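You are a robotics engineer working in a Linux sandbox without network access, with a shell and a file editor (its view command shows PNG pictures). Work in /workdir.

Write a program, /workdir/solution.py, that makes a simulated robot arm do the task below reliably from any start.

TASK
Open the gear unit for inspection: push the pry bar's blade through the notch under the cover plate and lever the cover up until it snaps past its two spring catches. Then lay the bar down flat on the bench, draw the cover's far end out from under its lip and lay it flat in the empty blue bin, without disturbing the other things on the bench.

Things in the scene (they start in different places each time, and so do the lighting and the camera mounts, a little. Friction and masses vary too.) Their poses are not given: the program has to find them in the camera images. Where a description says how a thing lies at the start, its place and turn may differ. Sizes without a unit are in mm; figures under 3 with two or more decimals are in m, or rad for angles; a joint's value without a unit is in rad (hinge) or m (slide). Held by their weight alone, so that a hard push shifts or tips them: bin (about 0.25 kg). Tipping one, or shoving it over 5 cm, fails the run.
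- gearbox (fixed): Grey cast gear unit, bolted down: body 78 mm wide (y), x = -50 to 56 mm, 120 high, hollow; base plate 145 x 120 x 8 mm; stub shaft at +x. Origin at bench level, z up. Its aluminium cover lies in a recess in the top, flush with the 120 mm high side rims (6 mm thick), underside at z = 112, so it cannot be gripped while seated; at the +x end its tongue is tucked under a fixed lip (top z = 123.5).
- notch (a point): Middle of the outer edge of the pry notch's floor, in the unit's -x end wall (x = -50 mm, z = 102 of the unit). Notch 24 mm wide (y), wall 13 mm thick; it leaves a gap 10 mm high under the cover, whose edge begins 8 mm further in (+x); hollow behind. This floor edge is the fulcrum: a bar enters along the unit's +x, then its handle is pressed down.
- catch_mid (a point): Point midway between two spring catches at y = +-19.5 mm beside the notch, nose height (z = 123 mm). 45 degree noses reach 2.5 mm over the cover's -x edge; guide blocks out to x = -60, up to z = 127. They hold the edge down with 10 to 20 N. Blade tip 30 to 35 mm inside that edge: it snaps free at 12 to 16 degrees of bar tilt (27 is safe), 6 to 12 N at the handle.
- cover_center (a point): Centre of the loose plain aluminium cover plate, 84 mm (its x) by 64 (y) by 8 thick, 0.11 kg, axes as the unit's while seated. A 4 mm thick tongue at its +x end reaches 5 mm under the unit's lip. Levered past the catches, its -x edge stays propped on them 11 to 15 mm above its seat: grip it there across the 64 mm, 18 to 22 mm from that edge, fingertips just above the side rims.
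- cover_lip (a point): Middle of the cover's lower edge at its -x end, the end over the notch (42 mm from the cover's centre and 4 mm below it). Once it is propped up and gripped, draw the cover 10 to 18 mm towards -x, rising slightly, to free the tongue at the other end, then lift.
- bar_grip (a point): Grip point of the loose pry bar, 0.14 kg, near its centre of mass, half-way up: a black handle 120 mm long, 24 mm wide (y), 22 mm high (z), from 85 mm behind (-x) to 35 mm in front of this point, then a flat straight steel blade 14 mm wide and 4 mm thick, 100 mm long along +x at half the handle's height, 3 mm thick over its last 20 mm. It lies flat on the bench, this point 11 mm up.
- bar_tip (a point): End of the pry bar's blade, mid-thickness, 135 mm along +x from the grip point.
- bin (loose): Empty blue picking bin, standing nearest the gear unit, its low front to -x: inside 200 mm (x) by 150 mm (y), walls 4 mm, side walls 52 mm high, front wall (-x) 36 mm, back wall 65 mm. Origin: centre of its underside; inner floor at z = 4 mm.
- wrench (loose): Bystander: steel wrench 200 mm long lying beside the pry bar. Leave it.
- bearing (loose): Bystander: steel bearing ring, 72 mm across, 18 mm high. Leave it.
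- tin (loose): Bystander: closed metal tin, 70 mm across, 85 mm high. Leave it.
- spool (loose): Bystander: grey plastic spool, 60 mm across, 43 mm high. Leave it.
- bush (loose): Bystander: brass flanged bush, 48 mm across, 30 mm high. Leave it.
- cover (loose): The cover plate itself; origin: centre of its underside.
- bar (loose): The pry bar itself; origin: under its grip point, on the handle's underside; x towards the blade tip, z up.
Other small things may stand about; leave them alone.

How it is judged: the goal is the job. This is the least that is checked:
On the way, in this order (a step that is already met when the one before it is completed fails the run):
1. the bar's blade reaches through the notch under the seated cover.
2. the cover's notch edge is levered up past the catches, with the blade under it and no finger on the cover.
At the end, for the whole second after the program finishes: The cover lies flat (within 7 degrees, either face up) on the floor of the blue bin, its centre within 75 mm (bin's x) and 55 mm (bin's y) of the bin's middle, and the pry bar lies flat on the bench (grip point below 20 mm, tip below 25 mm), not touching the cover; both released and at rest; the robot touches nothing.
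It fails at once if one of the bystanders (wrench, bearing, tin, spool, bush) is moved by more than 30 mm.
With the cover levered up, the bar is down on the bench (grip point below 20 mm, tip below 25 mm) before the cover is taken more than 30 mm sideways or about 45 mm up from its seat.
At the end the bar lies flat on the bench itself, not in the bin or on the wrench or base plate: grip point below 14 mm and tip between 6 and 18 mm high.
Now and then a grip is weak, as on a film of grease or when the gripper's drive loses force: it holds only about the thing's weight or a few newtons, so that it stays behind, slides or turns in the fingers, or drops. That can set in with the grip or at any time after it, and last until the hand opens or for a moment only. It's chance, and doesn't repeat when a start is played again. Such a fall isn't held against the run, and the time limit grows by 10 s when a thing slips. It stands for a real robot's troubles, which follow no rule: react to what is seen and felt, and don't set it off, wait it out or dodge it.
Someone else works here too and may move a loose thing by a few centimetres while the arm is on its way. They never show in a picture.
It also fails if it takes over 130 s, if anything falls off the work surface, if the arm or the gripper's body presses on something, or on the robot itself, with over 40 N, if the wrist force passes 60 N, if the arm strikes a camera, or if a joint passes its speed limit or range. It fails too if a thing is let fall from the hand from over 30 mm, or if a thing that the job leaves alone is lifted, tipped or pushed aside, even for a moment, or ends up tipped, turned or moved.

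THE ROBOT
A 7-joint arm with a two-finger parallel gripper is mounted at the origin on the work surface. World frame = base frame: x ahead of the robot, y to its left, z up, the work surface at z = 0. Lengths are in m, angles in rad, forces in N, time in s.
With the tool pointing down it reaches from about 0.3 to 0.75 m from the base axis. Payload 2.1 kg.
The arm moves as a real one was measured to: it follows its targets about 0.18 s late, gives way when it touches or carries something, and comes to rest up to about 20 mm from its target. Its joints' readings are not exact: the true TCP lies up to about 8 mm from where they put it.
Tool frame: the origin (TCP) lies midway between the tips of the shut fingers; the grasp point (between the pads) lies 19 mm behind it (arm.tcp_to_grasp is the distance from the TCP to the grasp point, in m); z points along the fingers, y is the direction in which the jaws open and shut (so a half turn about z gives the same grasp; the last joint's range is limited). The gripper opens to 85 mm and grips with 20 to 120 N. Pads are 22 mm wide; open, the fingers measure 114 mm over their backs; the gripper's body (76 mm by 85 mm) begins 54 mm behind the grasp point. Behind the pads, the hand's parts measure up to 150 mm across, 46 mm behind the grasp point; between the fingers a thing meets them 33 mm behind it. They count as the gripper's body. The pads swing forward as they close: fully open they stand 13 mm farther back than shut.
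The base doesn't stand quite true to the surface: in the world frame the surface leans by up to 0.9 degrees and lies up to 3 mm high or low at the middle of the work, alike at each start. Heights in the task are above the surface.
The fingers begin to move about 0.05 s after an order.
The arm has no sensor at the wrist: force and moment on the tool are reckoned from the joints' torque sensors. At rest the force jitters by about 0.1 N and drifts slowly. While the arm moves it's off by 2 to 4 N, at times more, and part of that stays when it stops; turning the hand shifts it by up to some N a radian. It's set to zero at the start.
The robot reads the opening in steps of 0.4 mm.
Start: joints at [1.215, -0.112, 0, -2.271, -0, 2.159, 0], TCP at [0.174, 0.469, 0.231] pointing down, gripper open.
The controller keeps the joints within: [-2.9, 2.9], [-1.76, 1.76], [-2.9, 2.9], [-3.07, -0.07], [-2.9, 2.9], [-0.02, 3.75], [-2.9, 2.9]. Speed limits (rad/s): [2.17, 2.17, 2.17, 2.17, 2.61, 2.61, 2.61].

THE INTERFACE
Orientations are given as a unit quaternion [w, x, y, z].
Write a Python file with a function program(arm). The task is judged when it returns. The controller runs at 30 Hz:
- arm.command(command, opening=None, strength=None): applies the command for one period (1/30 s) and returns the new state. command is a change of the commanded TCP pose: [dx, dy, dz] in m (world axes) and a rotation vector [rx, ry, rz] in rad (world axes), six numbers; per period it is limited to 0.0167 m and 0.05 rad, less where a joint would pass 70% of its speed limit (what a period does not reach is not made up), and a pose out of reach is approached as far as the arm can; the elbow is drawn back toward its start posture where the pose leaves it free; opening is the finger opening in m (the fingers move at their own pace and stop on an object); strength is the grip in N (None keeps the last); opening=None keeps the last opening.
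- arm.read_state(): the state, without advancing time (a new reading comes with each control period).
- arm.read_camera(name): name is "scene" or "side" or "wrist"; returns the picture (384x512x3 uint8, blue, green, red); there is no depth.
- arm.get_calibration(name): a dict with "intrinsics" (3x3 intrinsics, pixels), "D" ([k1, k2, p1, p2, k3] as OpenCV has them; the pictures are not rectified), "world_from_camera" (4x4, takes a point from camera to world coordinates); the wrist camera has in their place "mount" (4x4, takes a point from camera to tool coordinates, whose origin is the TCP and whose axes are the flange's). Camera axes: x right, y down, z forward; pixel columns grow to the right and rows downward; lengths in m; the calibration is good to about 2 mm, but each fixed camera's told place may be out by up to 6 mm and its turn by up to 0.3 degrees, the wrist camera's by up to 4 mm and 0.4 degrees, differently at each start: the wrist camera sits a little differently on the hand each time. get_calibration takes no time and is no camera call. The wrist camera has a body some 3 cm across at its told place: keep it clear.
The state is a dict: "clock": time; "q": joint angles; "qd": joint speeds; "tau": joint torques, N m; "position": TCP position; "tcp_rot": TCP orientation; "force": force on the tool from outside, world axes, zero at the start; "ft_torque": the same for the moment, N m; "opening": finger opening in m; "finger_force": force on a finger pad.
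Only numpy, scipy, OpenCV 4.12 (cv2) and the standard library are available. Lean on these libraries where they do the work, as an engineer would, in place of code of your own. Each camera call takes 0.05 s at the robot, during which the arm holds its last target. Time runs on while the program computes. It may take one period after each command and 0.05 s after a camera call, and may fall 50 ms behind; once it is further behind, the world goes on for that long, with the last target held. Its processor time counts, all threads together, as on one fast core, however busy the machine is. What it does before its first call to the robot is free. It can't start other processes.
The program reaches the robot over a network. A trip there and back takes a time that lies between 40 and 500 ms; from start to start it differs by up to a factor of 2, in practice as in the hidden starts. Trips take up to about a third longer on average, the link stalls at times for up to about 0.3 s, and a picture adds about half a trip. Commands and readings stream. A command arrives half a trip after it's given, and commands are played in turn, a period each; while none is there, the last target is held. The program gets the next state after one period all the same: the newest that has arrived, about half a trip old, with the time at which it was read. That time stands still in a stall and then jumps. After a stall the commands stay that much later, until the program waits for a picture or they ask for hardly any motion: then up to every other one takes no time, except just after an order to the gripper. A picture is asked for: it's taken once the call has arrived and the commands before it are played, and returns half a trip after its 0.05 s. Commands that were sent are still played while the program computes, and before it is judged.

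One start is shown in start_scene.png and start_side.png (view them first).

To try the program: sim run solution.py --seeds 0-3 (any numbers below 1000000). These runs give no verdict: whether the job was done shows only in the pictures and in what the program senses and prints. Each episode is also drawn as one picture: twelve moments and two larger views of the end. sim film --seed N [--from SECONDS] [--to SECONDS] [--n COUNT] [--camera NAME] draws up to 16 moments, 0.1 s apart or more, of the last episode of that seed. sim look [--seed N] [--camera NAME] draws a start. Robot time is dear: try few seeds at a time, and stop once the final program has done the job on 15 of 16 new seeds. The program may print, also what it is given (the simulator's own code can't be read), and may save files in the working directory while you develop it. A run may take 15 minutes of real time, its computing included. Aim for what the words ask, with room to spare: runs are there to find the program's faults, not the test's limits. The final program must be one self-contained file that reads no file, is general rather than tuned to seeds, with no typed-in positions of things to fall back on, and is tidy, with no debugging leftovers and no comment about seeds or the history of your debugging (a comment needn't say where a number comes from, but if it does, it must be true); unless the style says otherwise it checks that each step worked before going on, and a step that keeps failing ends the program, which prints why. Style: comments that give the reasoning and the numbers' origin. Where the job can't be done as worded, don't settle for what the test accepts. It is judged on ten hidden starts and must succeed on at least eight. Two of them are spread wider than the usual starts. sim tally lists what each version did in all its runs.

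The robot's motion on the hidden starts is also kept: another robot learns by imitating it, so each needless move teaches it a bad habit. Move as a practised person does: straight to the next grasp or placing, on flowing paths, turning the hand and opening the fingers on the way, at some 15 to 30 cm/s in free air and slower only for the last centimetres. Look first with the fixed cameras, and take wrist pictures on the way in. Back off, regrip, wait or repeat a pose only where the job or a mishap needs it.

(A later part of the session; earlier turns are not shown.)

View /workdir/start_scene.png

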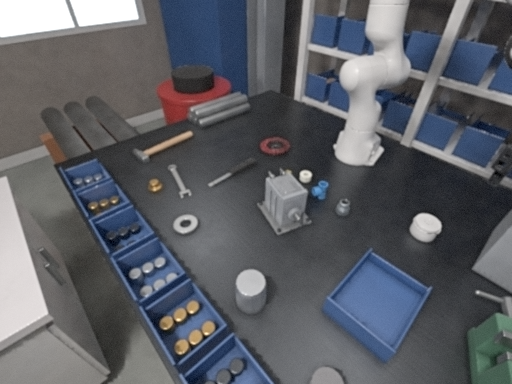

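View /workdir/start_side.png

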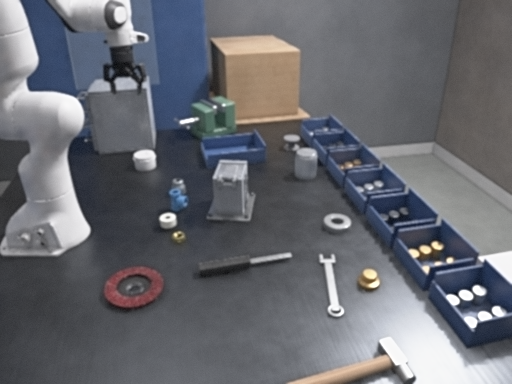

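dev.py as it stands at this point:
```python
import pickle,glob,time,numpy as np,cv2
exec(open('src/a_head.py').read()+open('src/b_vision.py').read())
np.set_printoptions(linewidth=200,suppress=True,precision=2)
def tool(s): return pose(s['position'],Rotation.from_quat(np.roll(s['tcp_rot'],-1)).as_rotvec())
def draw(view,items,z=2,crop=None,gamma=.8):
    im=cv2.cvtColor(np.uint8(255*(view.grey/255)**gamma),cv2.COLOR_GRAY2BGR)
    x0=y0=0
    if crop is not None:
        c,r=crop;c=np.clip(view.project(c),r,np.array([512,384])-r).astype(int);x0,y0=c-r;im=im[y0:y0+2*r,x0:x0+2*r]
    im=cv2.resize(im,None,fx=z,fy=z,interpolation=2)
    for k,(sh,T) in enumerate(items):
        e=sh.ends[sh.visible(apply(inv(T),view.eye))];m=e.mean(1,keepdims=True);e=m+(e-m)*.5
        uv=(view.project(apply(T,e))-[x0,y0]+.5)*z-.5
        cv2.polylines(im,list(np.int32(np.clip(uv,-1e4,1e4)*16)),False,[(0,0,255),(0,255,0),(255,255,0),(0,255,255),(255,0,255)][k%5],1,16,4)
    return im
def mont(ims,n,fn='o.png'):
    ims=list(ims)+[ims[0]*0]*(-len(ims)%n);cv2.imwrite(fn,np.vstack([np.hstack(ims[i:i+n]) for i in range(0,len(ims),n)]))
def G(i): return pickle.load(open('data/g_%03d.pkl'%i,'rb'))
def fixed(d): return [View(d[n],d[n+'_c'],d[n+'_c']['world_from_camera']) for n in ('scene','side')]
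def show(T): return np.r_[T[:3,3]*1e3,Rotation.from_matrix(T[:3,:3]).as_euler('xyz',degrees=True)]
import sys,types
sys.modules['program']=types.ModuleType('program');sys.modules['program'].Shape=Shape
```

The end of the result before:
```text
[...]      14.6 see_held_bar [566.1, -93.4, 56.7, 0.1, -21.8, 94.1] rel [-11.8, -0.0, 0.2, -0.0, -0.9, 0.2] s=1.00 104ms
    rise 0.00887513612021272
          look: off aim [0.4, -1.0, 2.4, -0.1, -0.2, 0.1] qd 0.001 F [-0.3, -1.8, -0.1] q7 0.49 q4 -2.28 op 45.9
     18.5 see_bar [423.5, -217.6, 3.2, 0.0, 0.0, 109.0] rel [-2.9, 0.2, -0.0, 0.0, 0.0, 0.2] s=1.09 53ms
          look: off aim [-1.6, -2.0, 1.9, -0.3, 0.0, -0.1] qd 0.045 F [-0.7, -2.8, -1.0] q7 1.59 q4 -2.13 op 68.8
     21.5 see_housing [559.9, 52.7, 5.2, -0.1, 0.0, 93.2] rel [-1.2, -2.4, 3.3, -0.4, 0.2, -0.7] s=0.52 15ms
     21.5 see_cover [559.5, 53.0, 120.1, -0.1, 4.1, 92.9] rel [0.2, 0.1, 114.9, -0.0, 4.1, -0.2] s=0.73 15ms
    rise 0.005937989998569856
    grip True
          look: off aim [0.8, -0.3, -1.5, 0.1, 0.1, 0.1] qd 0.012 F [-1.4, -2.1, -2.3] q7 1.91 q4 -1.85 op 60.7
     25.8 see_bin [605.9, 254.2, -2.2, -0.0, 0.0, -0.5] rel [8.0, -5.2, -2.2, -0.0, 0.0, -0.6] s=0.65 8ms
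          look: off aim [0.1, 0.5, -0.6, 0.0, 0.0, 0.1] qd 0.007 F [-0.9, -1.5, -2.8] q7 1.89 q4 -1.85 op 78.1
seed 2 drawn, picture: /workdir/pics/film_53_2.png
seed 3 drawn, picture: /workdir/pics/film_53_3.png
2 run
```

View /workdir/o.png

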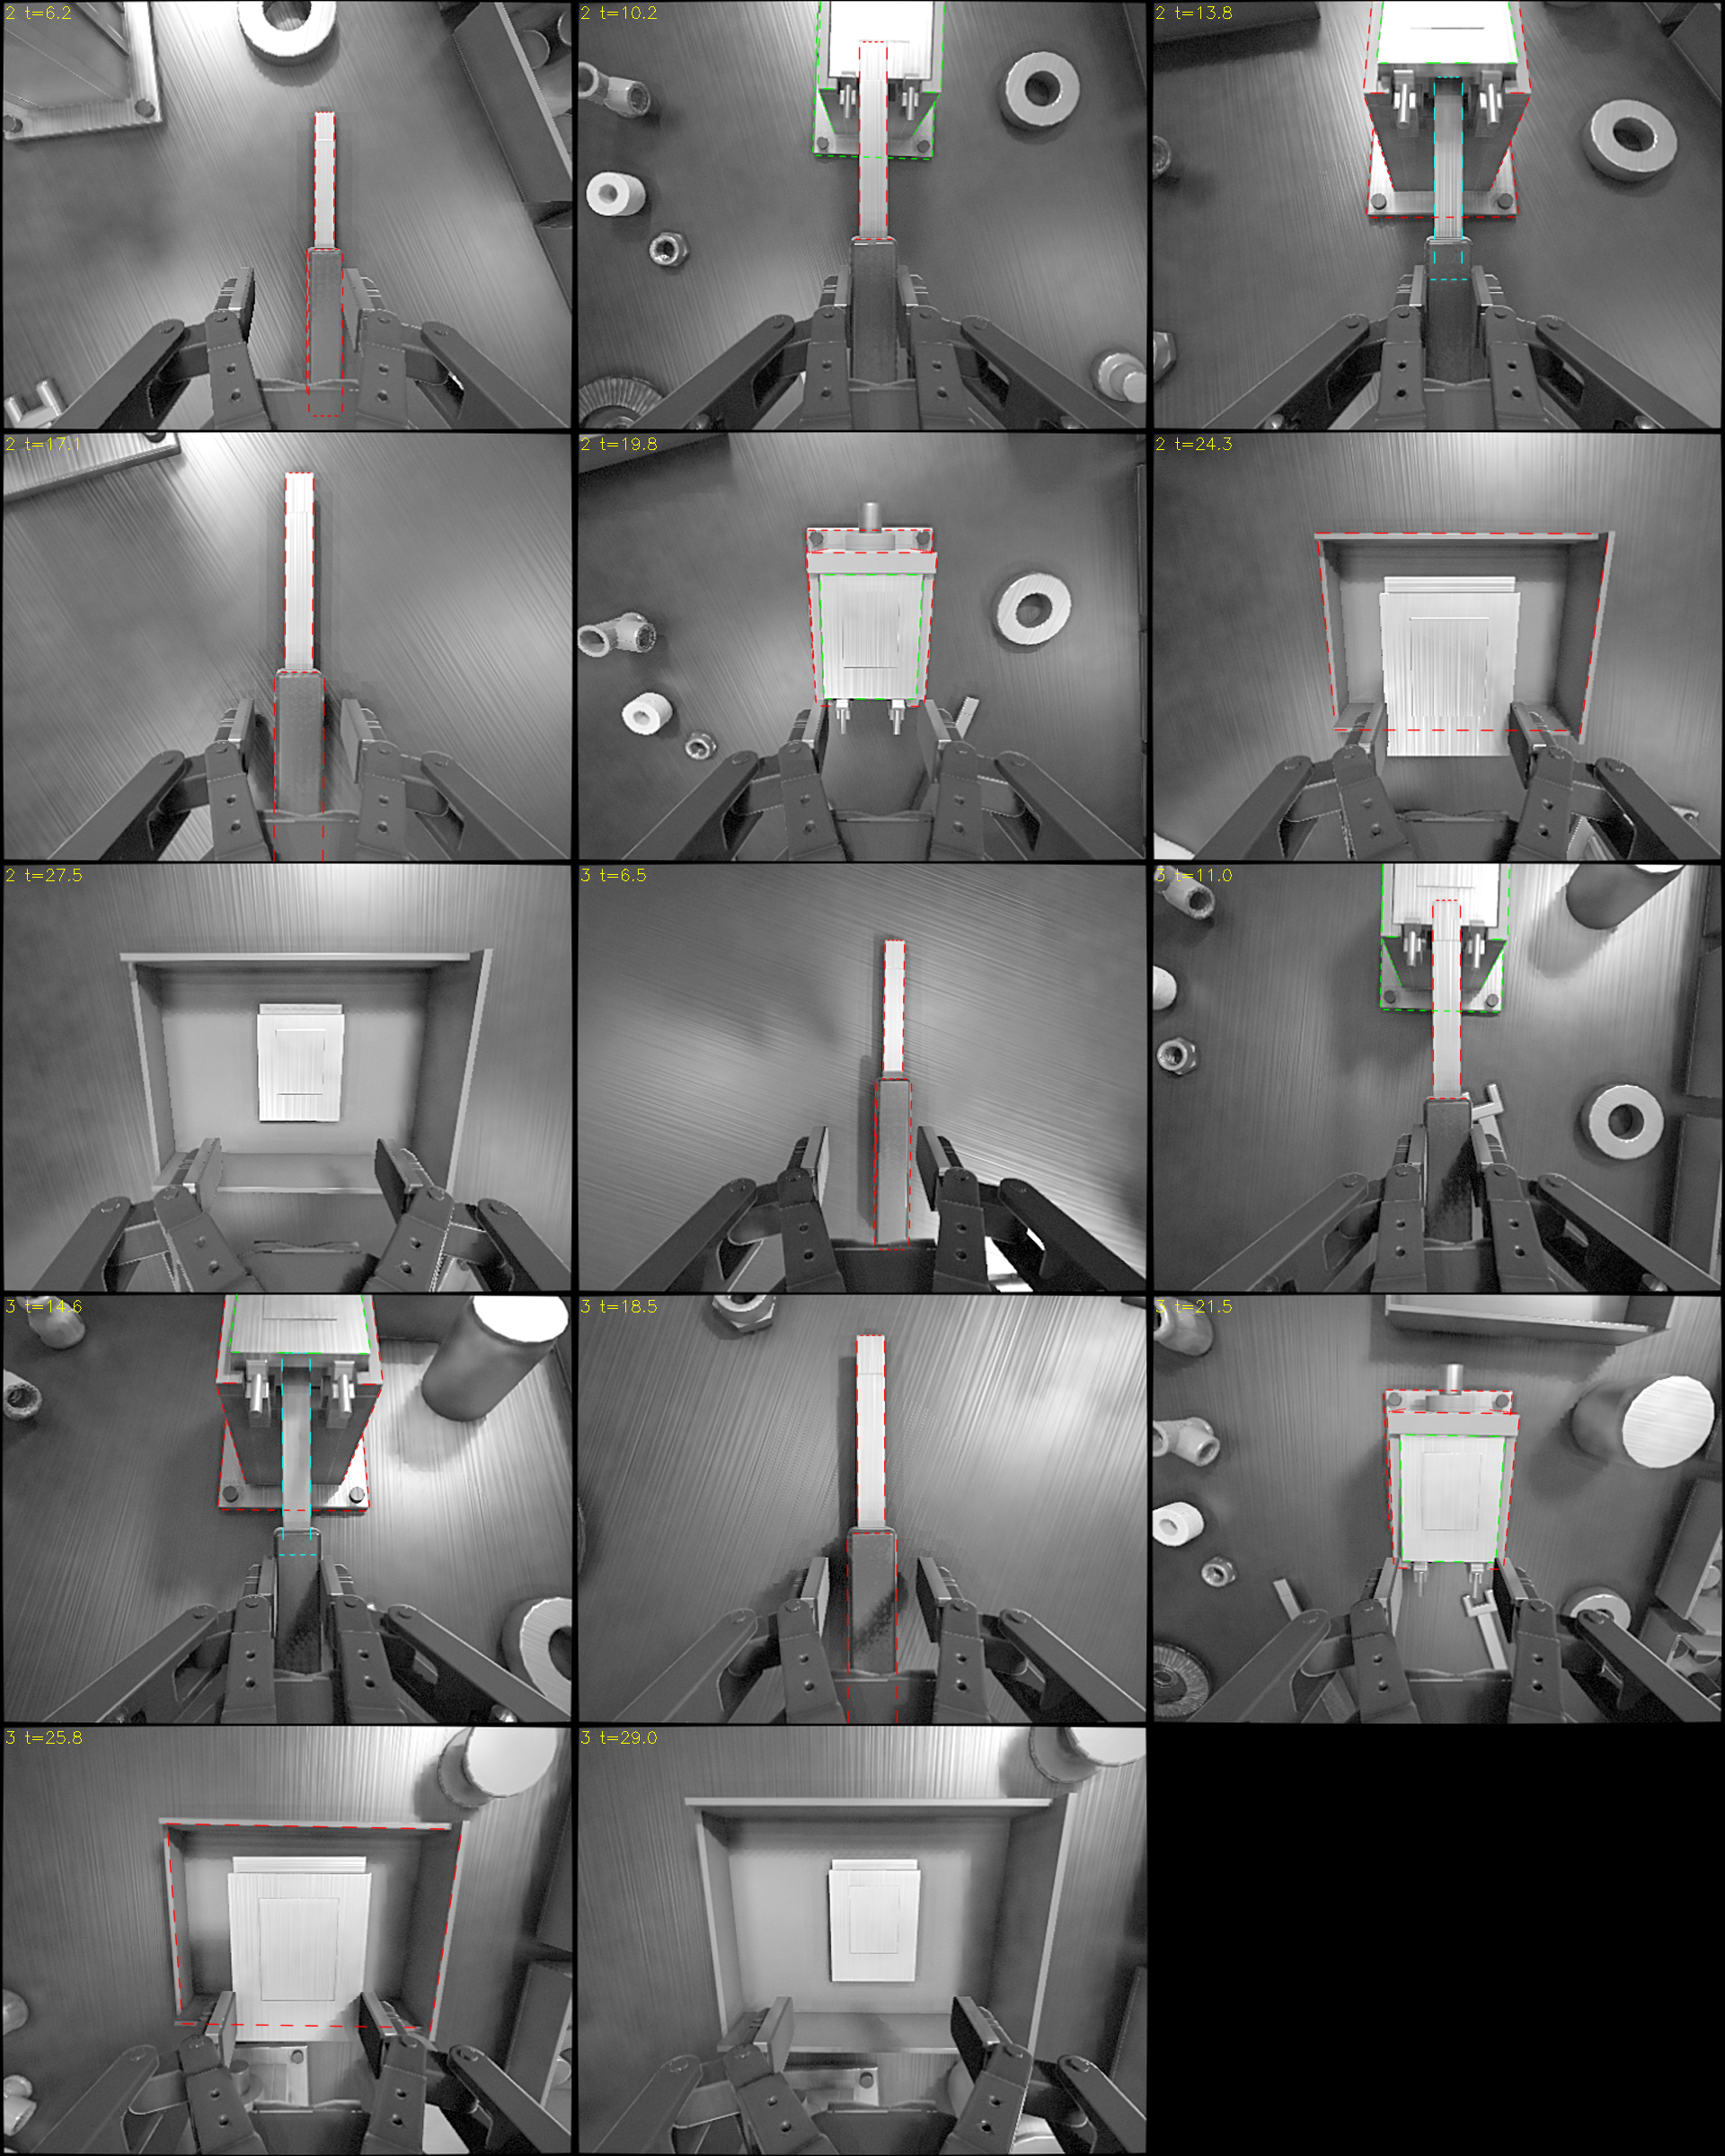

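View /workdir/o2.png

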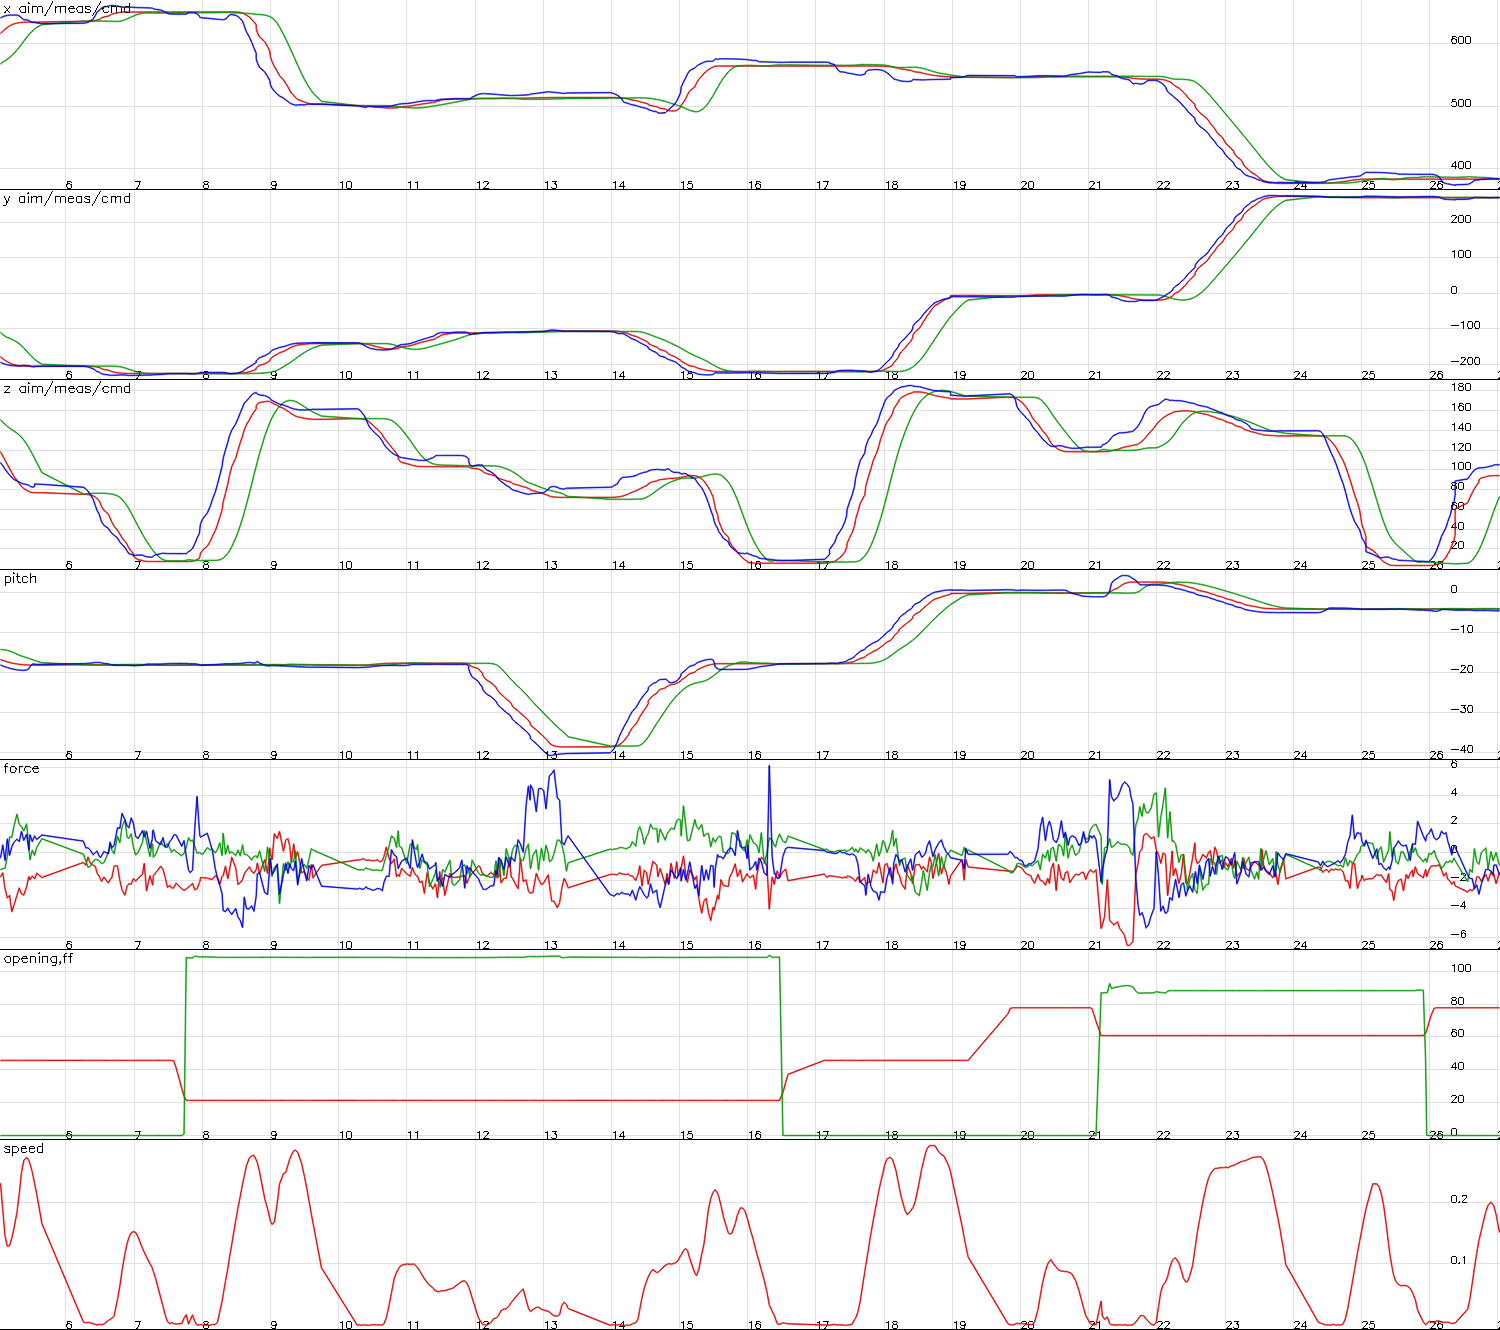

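```bash
cd /workdir; cat > z.py <<'E'
from dev import *
ims=[]
for seed in sys.argv[1:]:
    R=pickle.load(open('data/r_%s.pkl'%seed,'rb'))
    for s in R['see']:
        if s[0]=='see_cover':
            p=R['pics'][s[8]];v=View(p[1],p[4],s[4]);H=[x for x in R['see'] if x[8]==s[8] and x[0]=='see_housing'][0]
            c=apply(s[5],[-.03,0,0]);ims+=[draw(v,[],3,(c,80)),draw(v,[(COVER,s[5]),(HOUSING,H[5])],3,(c,80))]
            B=[x for x in R['see'] if x[8]==s[8] and x[0]=='see_held_bar']
            if B: b=inv(H[5])@B[0][7][0];print(show(b),apply(b,[[.135,0,.0125],[.093,0,.009]])*1e3)
mont(ims,4)
E
python3 z.py 2 3; sim film --seed 3 --from 12 --to 17 --n 9 --camera side
```

View /workdir/o.png

View /workdir/pics/film_53_3.png

```text
[-137.13   -0.73   57.8    -0.32  -20.76   -0.19] [[-15.32  -1.06 117.33]
 [-53.35  -0.96  99.17]]
[-137.05   -0.35   58.48   -0.2   -21.17    0.72] [[-15.69   1.21 118.89]
 [-53.59   0.72 100.46]]
picture: /workdir/pics/part_0_3.png
```

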